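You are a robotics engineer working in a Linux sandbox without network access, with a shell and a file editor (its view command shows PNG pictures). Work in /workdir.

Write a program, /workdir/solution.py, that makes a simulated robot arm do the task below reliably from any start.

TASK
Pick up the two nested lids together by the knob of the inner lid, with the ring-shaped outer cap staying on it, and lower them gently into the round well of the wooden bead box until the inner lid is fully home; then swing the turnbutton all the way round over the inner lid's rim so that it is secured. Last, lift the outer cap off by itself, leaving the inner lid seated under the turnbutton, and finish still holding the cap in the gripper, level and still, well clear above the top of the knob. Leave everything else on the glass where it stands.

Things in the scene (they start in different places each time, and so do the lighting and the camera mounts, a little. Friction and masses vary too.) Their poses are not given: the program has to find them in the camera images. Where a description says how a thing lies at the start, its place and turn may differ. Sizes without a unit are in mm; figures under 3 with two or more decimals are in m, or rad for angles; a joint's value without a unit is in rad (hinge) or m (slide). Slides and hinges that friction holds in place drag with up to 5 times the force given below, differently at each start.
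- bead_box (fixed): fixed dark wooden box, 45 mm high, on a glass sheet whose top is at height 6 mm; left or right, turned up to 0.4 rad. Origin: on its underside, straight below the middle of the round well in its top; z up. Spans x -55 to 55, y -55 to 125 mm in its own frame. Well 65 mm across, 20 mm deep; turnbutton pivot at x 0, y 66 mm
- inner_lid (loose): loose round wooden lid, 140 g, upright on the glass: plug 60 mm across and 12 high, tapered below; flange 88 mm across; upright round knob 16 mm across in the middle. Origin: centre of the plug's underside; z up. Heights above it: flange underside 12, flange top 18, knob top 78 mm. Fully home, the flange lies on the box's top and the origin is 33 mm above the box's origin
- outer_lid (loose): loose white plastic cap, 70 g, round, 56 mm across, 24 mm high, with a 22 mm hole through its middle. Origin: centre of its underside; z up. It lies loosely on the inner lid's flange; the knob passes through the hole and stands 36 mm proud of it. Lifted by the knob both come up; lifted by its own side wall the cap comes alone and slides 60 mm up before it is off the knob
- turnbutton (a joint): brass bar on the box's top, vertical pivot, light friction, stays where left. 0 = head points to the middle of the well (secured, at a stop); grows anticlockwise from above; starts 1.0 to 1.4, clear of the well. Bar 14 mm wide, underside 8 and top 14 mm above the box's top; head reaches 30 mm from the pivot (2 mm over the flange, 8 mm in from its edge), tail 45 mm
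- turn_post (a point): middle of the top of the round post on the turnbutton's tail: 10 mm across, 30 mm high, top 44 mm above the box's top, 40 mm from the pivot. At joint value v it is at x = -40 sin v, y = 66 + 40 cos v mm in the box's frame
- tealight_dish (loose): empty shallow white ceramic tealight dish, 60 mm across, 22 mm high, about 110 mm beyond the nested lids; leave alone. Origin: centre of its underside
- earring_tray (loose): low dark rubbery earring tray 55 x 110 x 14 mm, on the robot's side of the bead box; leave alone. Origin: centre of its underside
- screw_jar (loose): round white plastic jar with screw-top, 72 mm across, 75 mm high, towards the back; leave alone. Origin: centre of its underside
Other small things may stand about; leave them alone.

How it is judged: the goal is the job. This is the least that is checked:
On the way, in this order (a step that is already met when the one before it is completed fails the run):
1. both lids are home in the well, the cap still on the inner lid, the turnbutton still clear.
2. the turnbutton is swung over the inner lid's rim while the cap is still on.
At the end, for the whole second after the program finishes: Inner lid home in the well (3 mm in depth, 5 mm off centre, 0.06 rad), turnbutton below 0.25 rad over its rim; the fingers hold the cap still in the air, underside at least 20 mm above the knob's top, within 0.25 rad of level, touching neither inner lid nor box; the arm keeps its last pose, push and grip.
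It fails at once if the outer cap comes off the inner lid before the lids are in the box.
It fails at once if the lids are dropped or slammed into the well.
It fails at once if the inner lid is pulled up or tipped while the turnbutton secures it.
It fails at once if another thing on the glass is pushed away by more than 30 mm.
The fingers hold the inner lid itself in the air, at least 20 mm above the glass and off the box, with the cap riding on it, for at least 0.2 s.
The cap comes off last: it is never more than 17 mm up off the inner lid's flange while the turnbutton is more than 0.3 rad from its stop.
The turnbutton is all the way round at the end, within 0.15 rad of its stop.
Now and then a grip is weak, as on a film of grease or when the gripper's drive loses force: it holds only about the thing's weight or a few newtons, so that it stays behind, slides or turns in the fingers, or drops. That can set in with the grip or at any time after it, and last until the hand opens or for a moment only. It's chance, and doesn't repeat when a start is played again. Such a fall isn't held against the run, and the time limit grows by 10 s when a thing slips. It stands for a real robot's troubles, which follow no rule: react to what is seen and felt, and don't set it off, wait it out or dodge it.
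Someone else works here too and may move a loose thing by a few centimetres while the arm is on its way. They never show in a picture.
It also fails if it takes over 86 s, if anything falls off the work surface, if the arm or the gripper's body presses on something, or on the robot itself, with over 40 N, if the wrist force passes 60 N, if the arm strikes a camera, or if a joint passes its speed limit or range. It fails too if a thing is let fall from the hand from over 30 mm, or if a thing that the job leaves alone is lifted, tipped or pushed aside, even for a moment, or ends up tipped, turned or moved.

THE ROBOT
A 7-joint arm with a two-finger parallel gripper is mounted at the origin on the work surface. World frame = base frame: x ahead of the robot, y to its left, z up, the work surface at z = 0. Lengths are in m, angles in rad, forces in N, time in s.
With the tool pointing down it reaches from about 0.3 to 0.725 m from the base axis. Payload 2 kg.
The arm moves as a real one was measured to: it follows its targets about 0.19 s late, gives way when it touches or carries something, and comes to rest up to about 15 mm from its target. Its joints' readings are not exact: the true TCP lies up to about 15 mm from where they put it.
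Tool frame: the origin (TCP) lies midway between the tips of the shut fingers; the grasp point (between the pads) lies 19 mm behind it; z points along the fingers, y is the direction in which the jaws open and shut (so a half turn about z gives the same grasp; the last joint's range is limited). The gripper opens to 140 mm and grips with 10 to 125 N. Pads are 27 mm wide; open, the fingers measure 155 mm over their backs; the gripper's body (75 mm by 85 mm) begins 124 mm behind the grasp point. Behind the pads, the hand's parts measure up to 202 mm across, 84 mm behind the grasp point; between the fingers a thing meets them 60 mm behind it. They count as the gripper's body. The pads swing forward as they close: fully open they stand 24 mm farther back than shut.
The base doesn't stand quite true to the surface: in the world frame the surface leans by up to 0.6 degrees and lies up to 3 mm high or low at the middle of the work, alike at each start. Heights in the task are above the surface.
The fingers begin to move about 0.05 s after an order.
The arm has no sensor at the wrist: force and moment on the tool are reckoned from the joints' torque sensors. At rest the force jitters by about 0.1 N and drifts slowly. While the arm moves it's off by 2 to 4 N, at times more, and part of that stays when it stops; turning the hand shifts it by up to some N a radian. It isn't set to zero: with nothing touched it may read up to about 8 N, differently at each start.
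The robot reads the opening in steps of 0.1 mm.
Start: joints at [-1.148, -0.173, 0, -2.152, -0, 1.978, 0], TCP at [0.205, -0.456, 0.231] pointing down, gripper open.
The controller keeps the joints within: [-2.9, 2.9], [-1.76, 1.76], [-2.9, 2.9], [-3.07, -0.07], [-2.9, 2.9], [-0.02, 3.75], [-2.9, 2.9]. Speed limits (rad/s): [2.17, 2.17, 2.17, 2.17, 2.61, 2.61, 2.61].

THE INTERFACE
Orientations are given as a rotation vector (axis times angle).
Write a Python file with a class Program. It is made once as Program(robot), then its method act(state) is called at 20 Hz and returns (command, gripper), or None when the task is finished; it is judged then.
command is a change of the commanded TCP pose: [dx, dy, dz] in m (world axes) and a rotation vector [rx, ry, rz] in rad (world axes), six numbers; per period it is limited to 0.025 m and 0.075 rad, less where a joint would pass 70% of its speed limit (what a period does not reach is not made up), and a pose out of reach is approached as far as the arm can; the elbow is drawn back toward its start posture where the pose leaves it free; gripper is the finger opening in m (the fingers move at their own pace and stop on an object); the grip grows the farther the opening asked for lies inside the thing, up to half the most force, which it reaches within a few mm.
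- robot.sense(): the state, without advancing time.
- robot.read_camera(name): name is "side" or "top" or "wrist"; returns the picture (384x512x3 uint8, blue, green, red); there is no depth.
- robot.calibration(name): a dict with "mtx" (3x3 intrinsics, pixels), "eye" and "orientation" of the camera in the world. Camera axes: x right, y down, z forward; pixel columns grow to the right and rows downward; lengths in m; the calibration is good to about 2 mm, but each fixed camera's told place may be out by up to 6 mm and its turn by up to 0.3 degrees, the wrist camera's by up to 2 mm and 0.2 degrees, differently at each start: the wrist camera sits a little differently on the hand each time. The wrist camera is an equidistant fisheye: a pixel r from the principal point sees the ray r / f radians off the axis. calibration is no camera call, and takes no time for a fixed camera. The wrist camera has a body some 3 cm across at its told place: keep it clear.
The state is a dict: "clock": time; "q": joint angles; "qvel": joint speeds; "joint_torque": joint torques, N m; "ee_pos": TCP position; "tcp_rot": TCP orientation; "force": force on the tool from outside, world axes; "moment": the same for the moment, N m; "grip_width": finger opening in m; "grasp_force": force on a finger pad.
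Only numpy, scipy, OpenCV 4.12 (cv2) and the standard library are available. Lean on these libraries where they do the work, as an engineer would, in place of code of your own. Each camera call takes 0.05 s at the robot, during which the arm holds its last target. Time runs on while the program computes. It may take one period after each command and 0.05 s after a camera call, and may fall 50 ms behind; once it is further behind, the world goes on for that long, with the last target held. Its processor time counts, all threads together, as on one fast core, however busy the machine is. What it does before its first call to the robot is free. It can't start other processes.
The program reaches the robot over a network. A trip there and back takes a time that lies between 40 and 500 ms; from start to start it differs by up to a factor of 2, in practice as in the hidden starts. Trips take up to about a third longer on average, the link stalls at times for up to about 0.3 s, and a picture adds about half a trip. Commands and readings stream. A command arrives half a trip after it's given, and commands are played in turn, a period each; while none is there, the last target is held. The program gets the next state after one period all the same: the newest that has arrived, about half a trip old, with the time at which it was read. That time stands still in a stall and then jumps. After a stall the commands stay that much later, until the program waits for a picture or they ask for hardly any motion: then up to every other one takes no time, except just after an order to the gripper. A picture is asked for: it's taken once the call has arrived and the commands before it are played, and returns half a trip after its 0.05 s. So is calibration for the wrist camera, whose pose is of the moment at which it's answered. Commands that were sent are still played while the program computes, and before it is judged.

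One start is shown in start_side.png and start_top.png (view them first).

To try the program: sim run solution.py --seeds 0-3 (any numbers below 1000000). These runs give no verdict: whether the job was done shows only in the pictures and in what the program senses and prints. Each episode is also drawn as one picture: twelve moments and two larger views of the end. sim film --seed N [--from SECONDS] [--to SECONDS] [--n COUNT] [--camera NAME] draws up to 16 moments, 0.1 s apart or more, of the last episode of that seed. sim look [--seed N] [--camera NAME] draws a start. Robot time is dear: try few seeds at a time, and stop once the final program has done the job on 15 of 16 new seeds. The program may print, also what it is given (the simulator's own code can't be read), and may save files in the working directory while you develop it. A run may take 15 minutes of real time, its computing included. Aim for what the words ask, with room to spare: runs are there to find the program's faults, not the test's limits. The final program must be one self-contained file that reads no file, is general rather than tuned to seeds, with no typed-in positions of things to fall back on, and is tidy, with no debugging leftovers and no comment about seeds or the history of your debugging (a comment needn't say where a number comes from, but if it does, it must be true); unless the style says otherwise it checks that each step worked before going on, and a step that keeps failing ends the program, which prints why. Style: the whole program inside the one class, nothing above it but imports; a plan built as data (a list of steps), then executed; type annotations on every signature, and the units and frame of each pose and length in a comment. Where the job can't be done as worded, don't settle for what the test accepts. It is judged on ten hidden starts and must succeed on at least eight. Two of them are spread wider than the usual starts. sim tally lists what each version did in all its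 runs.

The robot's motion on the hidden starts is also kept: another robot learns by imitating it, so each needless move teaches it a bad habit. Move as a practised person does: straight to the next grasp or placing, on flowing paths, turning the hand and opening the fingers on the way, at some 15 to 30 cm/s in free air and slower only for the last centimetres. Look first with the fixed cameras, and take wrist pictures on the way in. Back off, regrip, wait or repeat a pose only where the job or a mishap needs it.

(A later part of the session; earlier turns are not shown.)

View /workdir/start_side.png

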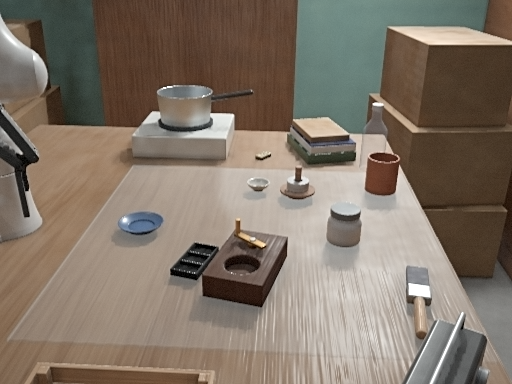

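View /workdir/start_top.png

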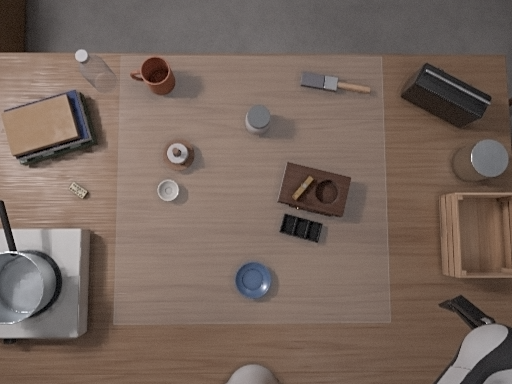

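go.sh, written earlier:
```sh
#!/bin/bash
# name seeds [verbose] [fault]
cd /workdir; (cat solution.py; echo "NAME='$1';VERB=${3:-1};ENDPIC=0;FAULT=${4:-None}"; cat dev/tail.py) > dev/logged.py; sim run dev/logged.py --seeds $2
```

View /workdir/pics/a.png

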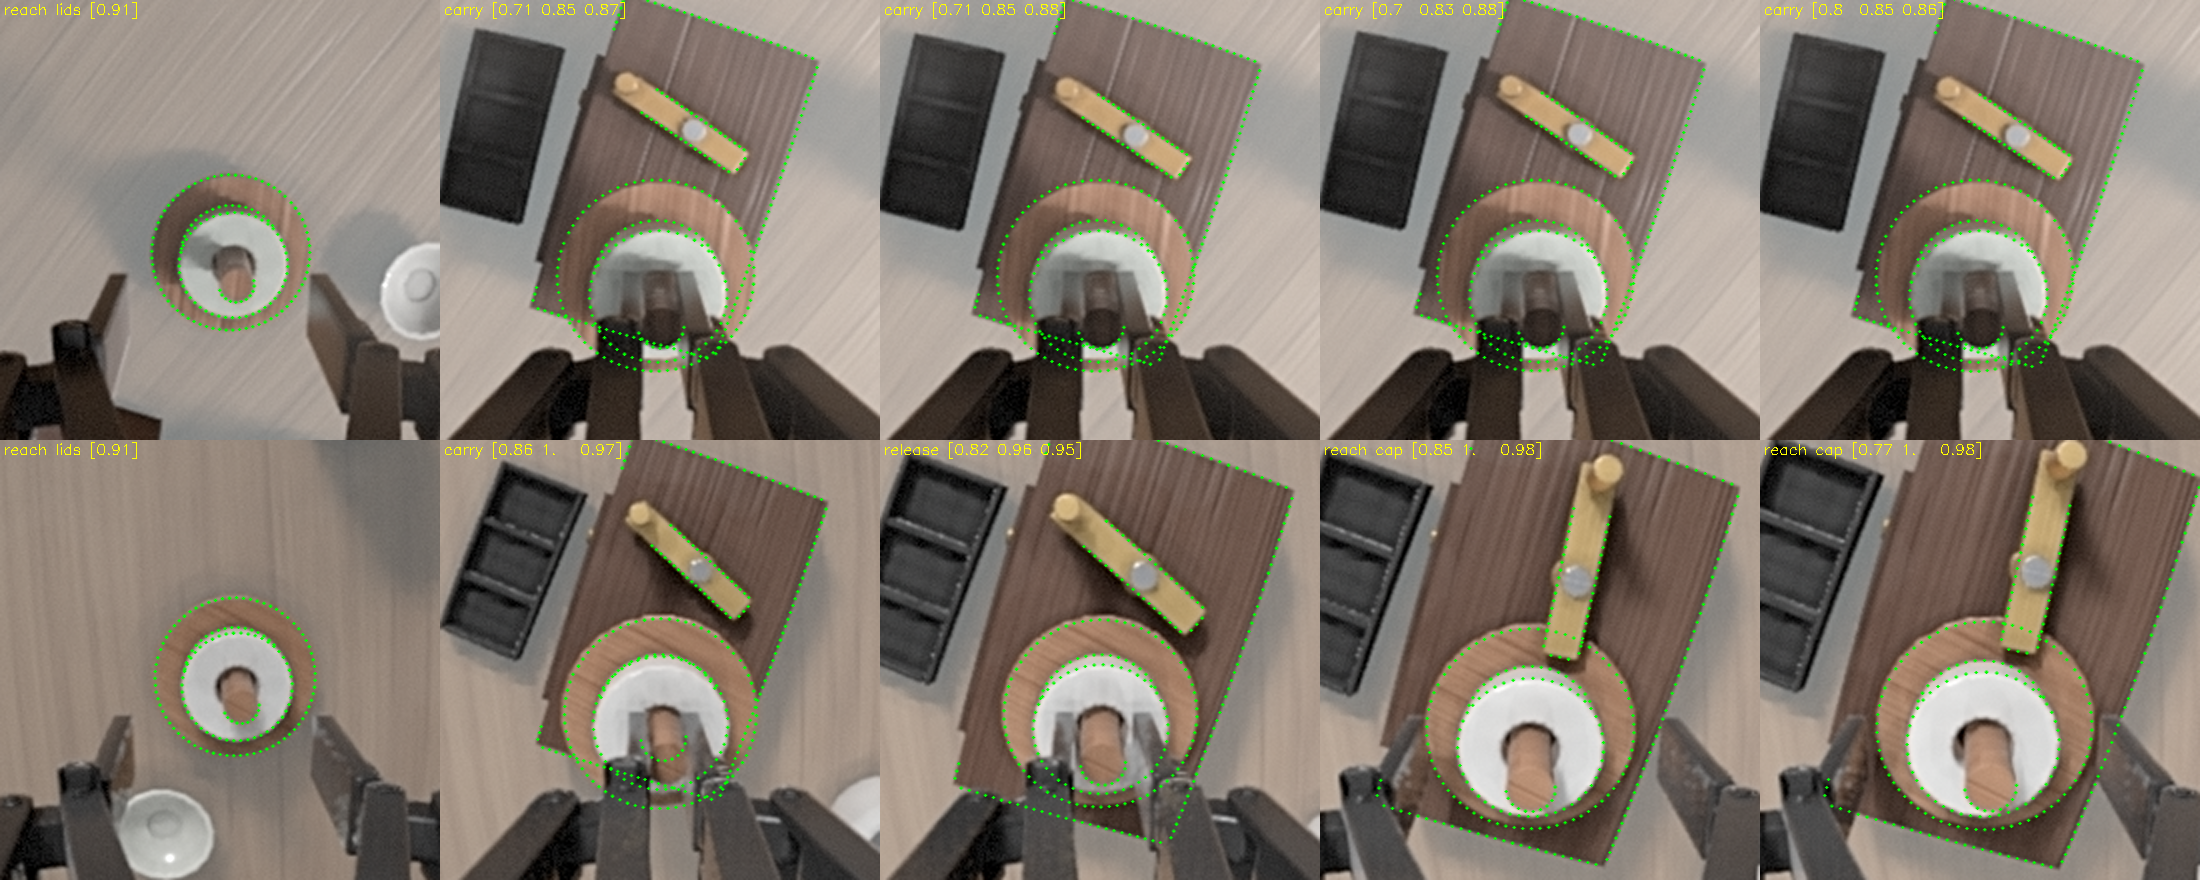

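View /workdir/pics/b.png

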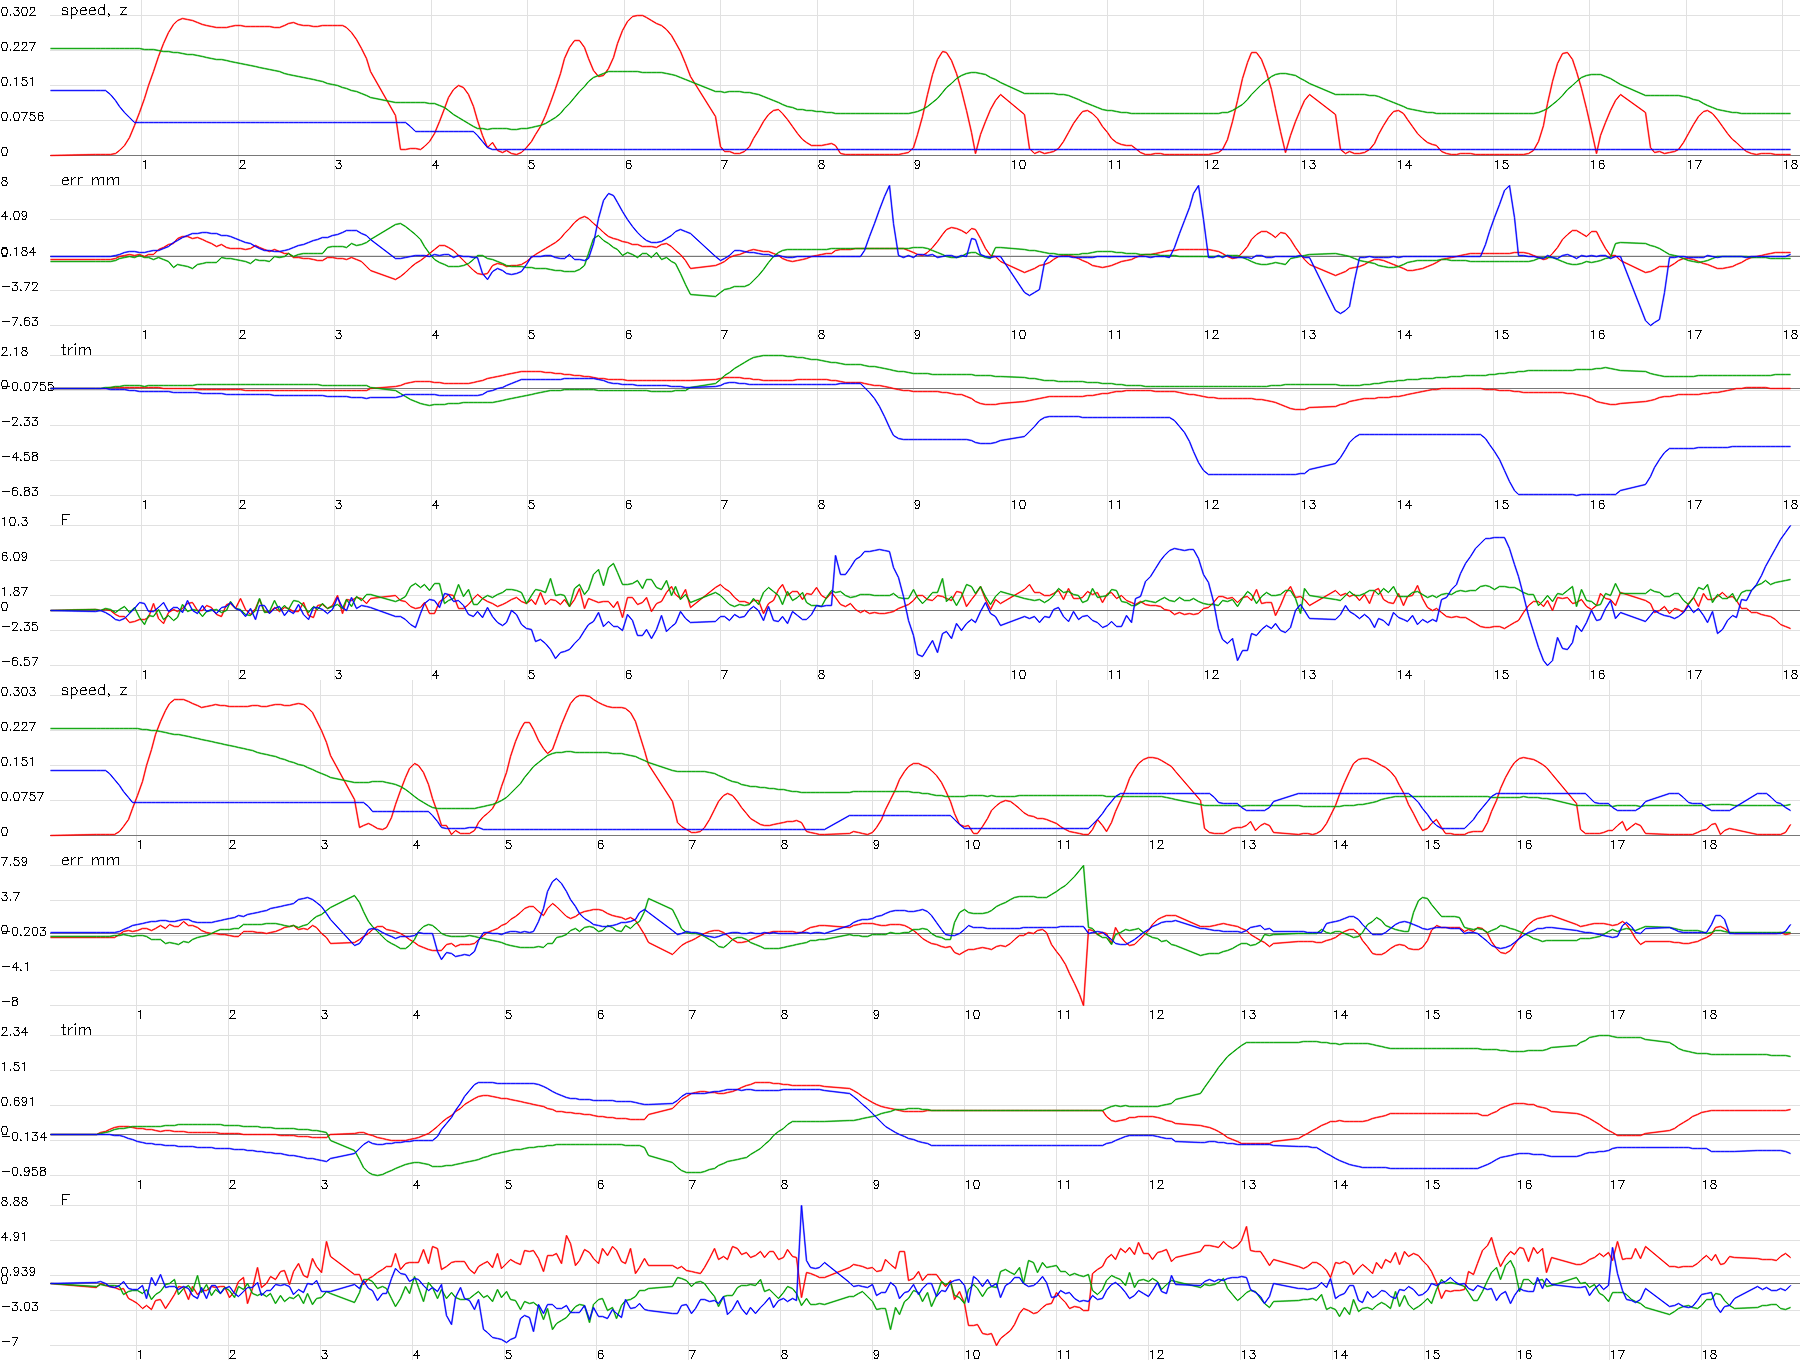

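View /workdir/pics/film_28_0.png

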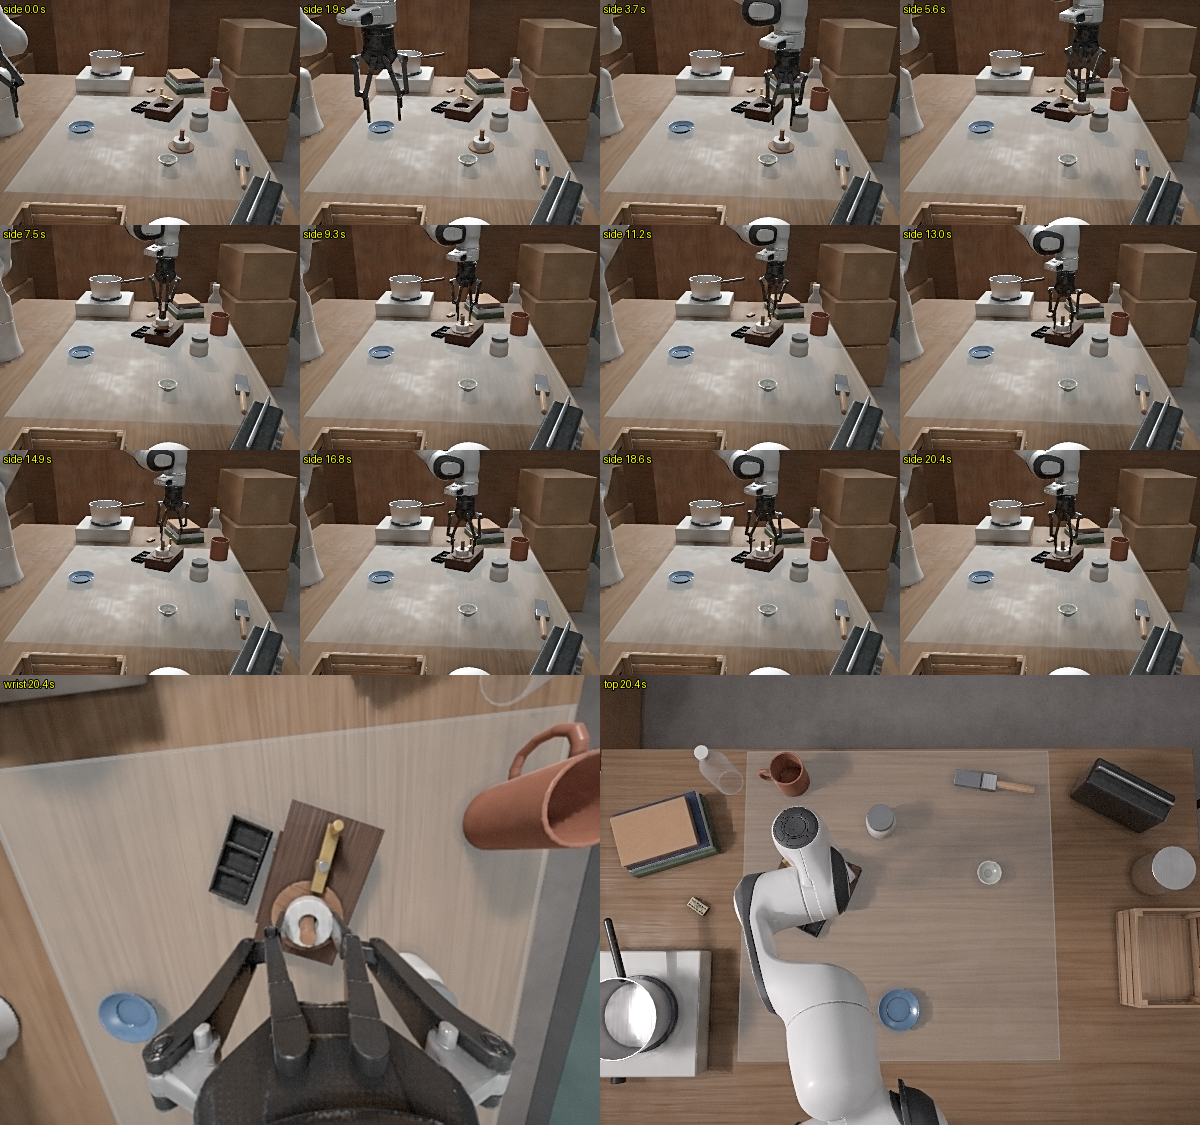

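```bash
cd /workdir; python3 - <<'E'
s=open('solution.py').read()
def rep(a,b,n=1):
    global s
    assert s.count(a)==n,(a,s.count(a)); s=s.replace(a,b)
rep("SQUEEZE = 0.006 ","SQUEEZE = 0.008 ")
rep("""        if abs(self.state["grip_width"] - width) > 0.0035:
""","""        if not -0.006 < self.state["grip_width"] - width < 0.003:       # the pads give a few mm
""")
rep("self.held_width - 0.004","self.held_width - 0.006")
rep("""        arc = [self._post(v) for v in np.linspace(angle, -0.16, 9)[1:]]
""","""        arc = [self._post(v) for v in np.linspace(angle, 0.0, 8)[1:]]
        # The arm gives way to the turnbutton's friction, so it is asked to go on past the stop.
        arc.append(arc[-1] + Rotation.from_euler("z", self.box[5]).apply([0.018, 0.0, 0.0]))
""")
rep("creep=(0.012, 0.03), force_limit=15.0","creep=(0.02, 0.05), force_limit=20.0")
rep("creep=(0.026, 0.03)","creep=(0.024, 0.025)")
rep("if short > 0.006","if short > 0.009")
rep("""        ticks = np.arange(0.0, times[-1] + 2 * self.PERIOD, self.PERIOD) - self.PERIOD / 2
        travel = uniform_filter1d(np.interp(ticks, times, arc), 3, mode="nearest")
""","""        ticks = np.arange(-1.5 * self.PERIOD, times[-1] + 2.5 * self.PERIOD, self.PERIOD)
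        travel = uniform_filter1d(np.interp(ticks, times, arc), 5, mode="nearest")
""")
rep("""            before = self.joints
""","")
rep("""            index = names.index(fallback)
""","""            self._stop_pushing()
            index = names.index(fallback)
""")
rep('''        """Open to `opening` m, and stop pushing on whatever the hand rests against."""
        self.opening, self.held_width, self.load = opening, 0.0, 0.0
''','''        """Open the fingers to `opening` m."""
        self.opening, self.held_width, self.load = opening, 0.0, 0.0
        self._stop_pushing()

    def _stop_pushing(self) -> None:
        """Go on from where the hand is, not from where it was asked to be."""
''')
rep('''                self.position = np.array(self.state["ee_pos"])
                return f"the hand met''','''                return f"the hand met''')
rep("(0.02, 0.06, 0.002) if view","(0.02, 0.02, 0.002) if view")
open('solution.py','w').write(s)
s=open('dev/tail.py').read()
rep("""s.pics[-1]['view']={k:getattr(v,k) for k in ('eye','axes','mtx','tcp','tool') if hasattr(v,k)};return v""","""s.pics[-1]['view']={k:getattr(v,k) for k in ('eye','axes','mtx','tcp','tool') if hasattr(v,k)}
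        if NAME.startswith('pair') and n=='wrist':
            first=s.pics.pop();v=super()._look(n);s.pics[-1]['first']=first
        return v""")
open('dev/tail.py','w').write(s)
E
dev/go.sh pair 2-7; cd dev; python3 show.py pair
```

View /workdir/pics/a.png

View /workdir/pics/b.png

```text
seed 2: ran (19.42 s, 0.28 s of it while the program computed)
  peaks (forces smoothed over 0.04 s; joint_speed as a share of its limit): {'wrist_N': 7.66, 'joint_speed': 0.33}
  printed:
      0.1 survey     lid [498.7, -105.5, 4.8, -0.4, -0.2, -0.0, 0.1] box [611.8, 193.2, 50.7, -0.0, -0.1, -326.1, 1369.7] w 140.0 f 0
      3.5 reach lids lid [502.3, -115.2, 7.8, -21.1, -20.5, 0.0, 0.4] box [615.4, 183.5, 53.7, -0.0, -0.1, -326.1, 1369.7] w 70.0 f 0
      4.7 grip knob  lid [502.3, -115.2, 7.8, -21.1, -20.5, 0.0, 0.4] box [615.4, 183.5, 53.7, -0.0, -0.1, -326.1, 1369.7] w 12.8 f 61
      7.5 carry      lid [614.8, 182.5, 88.2, -25.6, -10.5, 0.0, 0.9] box [616.9, 189.9, 55.7, -1.5, -9.4, -342.3, 1367.0] w 12.8 f 61
      9.4 seat       lid [614.8, 182.5, 88.2, -25.6, -10.5, 0.0, 0.9] box [616.9, 189.9, 55.7, -1.5, -9.4, -342.3, 1367.0] w 12.8 f 61
     10.0 release    lid [617.6, 189.4, 41.8, -31.6, -29.6, 0.2, 1.4] box [615.3, 190.6, 56.3, -4.0, -8.6, -341.0, 1366.3] w 42.0 f 0
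     13.1 swing      lid [617.6, 189.4, 41.8, -31.6, -29.6, 0.2, 1.4] box [615.3, 190.6, 56.3, -4.0, -8.6, -341.0, 1366.3] w 14.0 f 3
     14.8 reach cap  lid [617.1, 190.3, 41.5, -20.1, -29.9, 0.2, 1.2] box [614.6, 191.3, 56.3, -7.3, -19.5, -341.3, 0.7] w 90.0 f 0
     15.4 grip cap   lid [617.1, 190.3, 41.5, -20.1, -29.9, 0.2, 1.2] box [614.6, 191.3, 56.3, -7.3, -19.5, -341.3, 0.7] w 52.1 f 64
     18.1 lift cap   lid [617.1, 190.3, 41.5, -20.1, -29.9, 0.2, 1.2] box [614.6, 191.3, 56.3, -7.3, -19.5, -341.3, 0.7] w 52.1 f 64
    Done: lid seated and secured, cap held above the knob.
seed 3: ran (18.01 s, 0.25 s of it while the program computed)
  peaks (forces smoothed over 0.04 s; joint_speed as a share of its limit): {'wrist_N': 6.01, 'joint_speed': 0.33}
  printed:
      0.0 survey     lid [492.5, 17.1, 5.3, -0.1, 0.1, -0.0, 0.1] box [603.0, -254.7, 52.2, -0.4, 0.1, 68.9, 1228.1] w 140.0 f 0
      3.5 reach lids lid [502.5, 15.3, 8.1, -18.1, -23.8, 0.1, 0.4] box [613.1, -256.6, 55.0, -0.4, 0.1, 68.9, 1228.1] w 70.0 f 0
      4.6 grip knob  lid [502.5, 15.3, 8.1, -18.1, -23.8, 0.1, 0.4] box [613.1, -256.6, 55.0, -0.4, 0.1, 68.9, 1228.1] w 12.8 f 61
      7.2 carry      lid [611.7, -260.5, 88.5, -26.1, -21.8, 0.2, 1.2] box [609.8, -258.3, 58.0, -16.9, -3.3, 51.3, 1236.4] w 12.8 f 61
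      8.9 seat       lid [611.7, -260.5, 88.5, -26.1, -21.8, 0.2, 1.2] box [609.8, -258.3, 58.0, -16.9, -3.3, 51.3, 1236.4] w 12.8 f 61
      9.4 release    lid [610.6, -257.3, 43.3, -39.2, -20.9, 0.2, 1.5] box [609.5, -256.4, 59.2, -23.7, -4.8, 52.1, 1234.1] w 42.0 f 0
     12.1 swing      lid [610.6, -257.3, 43.3, -39.2, -20.9, 0.2, 1.5] box [609.5, -256.4, 59.2, -23.7, -4.8, 52.1, 1234.1] w 14.0 f 2
     13.7 reach cap  lid [611.2, -256.3, 44.2, -30.3, -27.9, -0.2, 1.0] box [609.4, -256.5, 59.3, -17.4, -10.6, 54.0, 0.8] w 90.0 f 0
     14.2 grip cap   lid [611.2, -256.3, 44.2, -30.3, -27.9, -0.2, 1.0] box [609.4, -256.5, 59.3, -17.4, -10.6, 54.0, 0.8] w 52.9 f 63
     16.7 lift cap   lid [611.2, -256.3, 44.2, -30.3, -27.9, -0.2, 1.0] box [609.4, -256.5, 59.3, -17.4, -10.6, 54.0, 0.8] w 52.9 f 63
    Done: lid seated and secured, cap held above the knob.
seed 4: ran (18.73 s, 0.29 s of it while the program computed)
  peaks (forces smoothed over 0.04 s; joint_speed as a share of its limit): {'wrist_N': 7.61, 'joint_speed': 0.32}
  printed:
      0.1 survey     lid [636.3, -167.1, 5.1, -0.2, -0.4, -0.1, 0.1] box [591.3, 119.3, 49.9, 0.0, -0.2, -338.4, 1193.8] w 140.0 f 0
      3.5 reach lids lid [651.6, -176.0, 8.8, -24.6, -21.6, 0.1, 0.6] box [606.7, 110.5, 53.6, 0.0, -0.2, -338.4, 1193.8] w 70.0 f 0
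      5.0 grip knob  lid [651.6, -176.0, 8.8, -24.6, -21.6, 0.1, 0.6] box [606.7, 110.5, 53.6, 0.0, -0.2, -338.4, 1193.8] w 12.8 f 61
      7.8 carry      lid [606.6, 111.9, 79.6, -37.4, -3.2, 0.0, 0.8] box [606.7, 118.7, 55.0, -2.3, -9.2, -347.4, 1193.2] w 12.2 f 61
      9.5 seat       lid [606.6, 111.9, 79.6, -37.4, -3.2, 0.0, 0.8] box [606.7, 118.7, 55.0, -2.3, -9.2, -347.4, 1193.2] w 12.2 f 61
     10.0 release    lid [607.5, 118.0, 40.0, -32.6, -24.7, 0.2, 1.3] box [605.5, 120.0, 55.2, -4.1, -7.2, -344.8, 1195.8] w 42.0 f 0
     12.6 swing      lid [607.5, 118.0, 40.0, -32.6, -24.7, 0.2, 1.3] box [605.5, 120.0, 55.2, -4.1, -7.2, -344.8, 1195.8] w 14.0 f 3
     14.3 reach cap  lid [606.6, 119.2, 39.5, -18.5, -18.6, 0.6, 1.0] box [604.8, 121.0, 55.2, -8.8, -18.1, -344.7, 0.7] w 90.0 f 0
     14.8 grip cap   lid [606.6, 119.2, 39.5, -18.5, -18.6, 0.6, 1.0] box [604.8, 121.0, 55.2, -8.8, -18.1, -344.7, 0.7] w 53.4 f 63
     17.4 lift cap   lid [606.6, 119.2, 39.5, -18.5, -18.6, 0.6, 1.0] box [604.8, 121.0, 55.2, -8.8, -18.1, -344.7, 0.7] w 53.4 f 63
    Done: lid seated and secured, cap held above the knob.
seed 5: ran (23.99 s, 0.24 s of it while the program computed)
  peaks (forces smoothed over 0.04 s; joint_speed as a share of its limit): {'wrist_N': 6.12, 'joint_speed': 0.34}
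  printed:
      0.1 survey     lid [614.9, 91.5, 5.3, 0.1, -0.4, -0.1, 0.0] box [477.4, -254.8, 50.8, -0.1, 0.0, -175.0, 1351.4] w 140.0 f 0
      4.0 reach lids lid [627.9, 89.0, 8.2, -16.4, -25.8, 0.2, 0.3] box [490.4, -257.3, 53.7, -0.1, 0.0, -175.0, 1351.4] w 70.0 f 0
      5.2 grip knob  lid [627.9, 89.0, 8.2, -16.4, -25.8, 0.2, 0.3] box [490.4, -257.3, 53.7, -0.1, 0.0, -175.0, 1351.4] w 12.8 f 61
      8.1 carry      lid [492.0, -258.9, 87.8, -23.6, -16.1, -0.1, 0.8] box [487.7, -262.5, 55.3, -9.3, -1.8, -184.2, 1353.6] w 12.8 f 61
      9.9 seat       lid [492.0, -258.9, 87.8, -23.6, -16.1, -0.1, 0.8] box [487.7, -262.5, 55.3, -9.3, -1.8, -184.2, 1353.6] w 12.8 f 61
     10.4 release    lid [488.2, -262.7, 40.8, -33.6, -21.7, -0.0, 1.3] box [487.1, -261.2, 56.4, -19.1, -3.5, -184.0, 1347.9] w 42.0 f 0
     13.3 swing      lid [488.2, -262.7, 40.8, -33.6, -21.7, -0.0, 1.3] box [487.1, -261.2, 56.4, -19.1, -3.5, -184.0, 1347.9] w 14.0 f 3
     14.9 reach cap  lid [488.6, -261.9, 41.5, -34.2, -21.6, -0.2, 0.9] box [487.4, -260.7, 56.6, -17.7, -12.6, -182.9, 2.3] w 90.0 f 0
     15.5 grip cap   lid [488.6, -261.9, 41.5, -34.2, -21.6, -0.2, 0.9] box [487.4, -260.7, 56.6, -17.7, -12.6, -182.9, 2.3] w 53.0 f 63
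     18.0 lift cap   lid [488.6, -261.9, 41.5, -34.2, -21.6, -0.2, 0.9] box [487.4, -260.7, 56.6, -17.7, -12.6, -182.9, 2.3] w 48.0 f 0
    18.0 s, lift cap: the cap is not seen in the hand
     19.5 reach cap  lid [487.3, -263.0, 41.4, -36.3, -20.3, -1.7, -1.5] box [487.3, -260.7, 56.4, -17.0, -13.8, -182.7, -2.5] w 90.0 f 0
     20.1 grip cap   lid [487.3, -263.0, 41.4, -36.3, -20.3, -1.7, -1.5] box [487.3, -260.7, 56.4, -17.0, -13.8, -182.7, -2.5] w 51.6 f 64
     22.6 lift cap   lid [487.3, -263.0, 41.4, -36.3, -20.3, -1.7, -1.5] box [487.3, -260.7, 56.4, -17.0, -13.8, -182.7, -2.5] w 51.6 f 64
    Done: lid seated and secured, cap held above the knob.
seed 6: ran (17.93 s, 0.23 s of it while the program computed)
  peaks (forces smoothed over 0.04 s; joint_speed as a share of its limit): {'wrist_N': 7.01, 'joint_speed': 0.26}
  printed:
      0.0 survey     lid [607.0, -181.0, 4.9, -0.3, -0.2, -0.1, 0.1] box [633.5, 147.9, 50.6, 0.1, -0.1, -94.8, 1223.4] w 140.0 f 0
      3.2 reach lids lid [618.1, -187.7, 11.3, -21.3, -12.6, -0.3, 0.4] box [644.7, 141.2, 57.0, 0.1, -0.1, -94.8, 1223.4] w 70.0 f 0
      4.4 grip knob  lid [618.1, -187.7, 11.3, -21.3, -12.6, -0.3, 0.4] box [644.7, 141.2, 57.0, 0.1, -0.1, -94.8, 1223.4] w 12.7 f 61
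      7.1 carry      lid [644.4, 143.2, 92.1, -30.2, -7.9, -0.6, 0.6] box [648.1, 147.0, 58.5, -3.9, -5.3, -115.3, 1216.7] w 12.7 f 61
      8.9 seat       lid [644.4, 143.2, 92.1, -30.2, -7.9, -0.6, 0.6] box [648.1, 147.0, 58.5, -3.9, -5.3, -115.3, 1216.7] w 12.7 f 61
      9.4 release    lid [648.5, 146.3, 43.6, -34.2, -17.6, -0.6, 1.2] box [646.6, 149.3, 58.6, -4.1, -8.1, -112.1, 1212.1] w 42.0 f 0
     12.0 swing      lid [648.5, 146.3, 43.6, -34.2, -17.6, -0.6, 1.2] box [646.6, 149.3, 58.6, -4.1, -8.1, -112.1, 1212.1] w 14.0 f 3
     13.6 reach cap  lid [648.3, 147.1, 43.7, -28.8, -26.5, -0.5, 1.2] box [645.8, 149.9, 58.2, -3.0, -18.3, -111.9, 4.4] w 90.0 f 0
     14.1 grip cap   lid [648.3, 147.1, 43.7, -28.8, -26.5, -0.5, 1.2] box [645.8, 149.9, 58.2, -3.0, -18.3, -111.9, 4.4] w 52.0 f 64
     16.6 lift cap   lid [648.3, 147.1, 43.7, -28.8, -26.5, -0.5, 1.2] box [645.8, 149.9, 58.2, -3.0, -18.3, -111.9, 4.4] w 52.0 f 64
    Done: lid seated and secured, cap held above the knob.
seed 7: ran (19.53 s, 0.23 s of it while the program computed)
  peaks (forces smoothed over 0.04 s; joint_speed as a share of its limit): {'wrist_N': 7.35, 'joint_speed': 0.32}
  printed:
      0.0 survey     lid [630.2, 154.1, 5.2, 0.2, -0.3, -0.1, -0.1] box [485.4, -262.3, 50.1, -0.3, -0.0, -216.5, 1209.3] w 140.0 f 0
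      4.1 reach lids lid [645.0, 152.0, 9.1, -12.7, -26.9, -0.0, 0.6] box [500.2, -264.5, 54.0, -0.3, -0.0, -216.5, 1209.3] w 70.0 f 0
      5.2 grip knob  lid [645.0, 152.0, 9.1, -12.7, -26.9, -0.0, 0.6] box [500.2, -264.5, 54.0, -0.3, -0.0, -216.5, 1209.3] w 12.8 f 61
      8.3 carry      lid [500.2, -264.1, 89.6, -19.9, -10.5, -0.3, 1.0] box [493.2, -267.9, 57.0, -11.2, -0.4, -228.6, 1204.6] w 12.8 f 61
     10.0 seat       lid [500.2, -264.1, 89.6, -19.9, -10.5, -0.3, 1.0] box [493.2, -267.9, 57.0, -11.2, -0.4, -228.6, 1204.6] w 12.8 f 61
     10.5 release    lid [493.6, -268.3, 42.9, -40.3, -14.4, -0.2, 1.2] box [492.6, -267.0, 57.8, -17.9, -1.1, -229.0, 1204.3] w 42.0 f 0
     13.3 swing      lid [493.6, -268.3, 42.9, -40.3, -14.4, -0.2, 1.2] box [492.6, -267.0, 57.8, -17.9, -1.1, -229.0, 1204.3] w 14.0 f 3
     15.0 reach cap  lid [493.5, -267.6, 42.6, -37.0, -14.3, -0.0, 1.1] box [492.5, -266.3, 57.8, -16.3, -6.5, -227.5, 0.7] w 90.0 f 0
     15.6 grip cap   lid [493.5, -267.6, 42.6, -37.0, -14.3, -0.0, 1.1] box [492.5, -266.3, 57.8, -16.3, -6.5, -227.5, 0.7] w 51.8 f 64
     18.2 lift cap   lid [493.5, -267.6, 42.6, -37.0, -14.3, -0.0, 1.1] box [492.5, -266.3, 57.8, -16.3, -6.5, -227.5, 0.7] w 51.8 f 64
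    Done: lid seated and secured, cap held above the knob.
seed 2 drawn, picture: /workdir/pics/film_34_2.png
seed 3 drawn, picture: /workdir/pics/film_34_3.png
seed 4 drawn, picture: /workdir/pics/film_34_4.png
seed 5 drawn, picture: /workdir/pics/film_34_5.png
seed 6 drawn, picture: /workdir/pics/film_34_6.png
seed 7 drawn, picture: /workdir/pics/film_34_7.png
6 run
```

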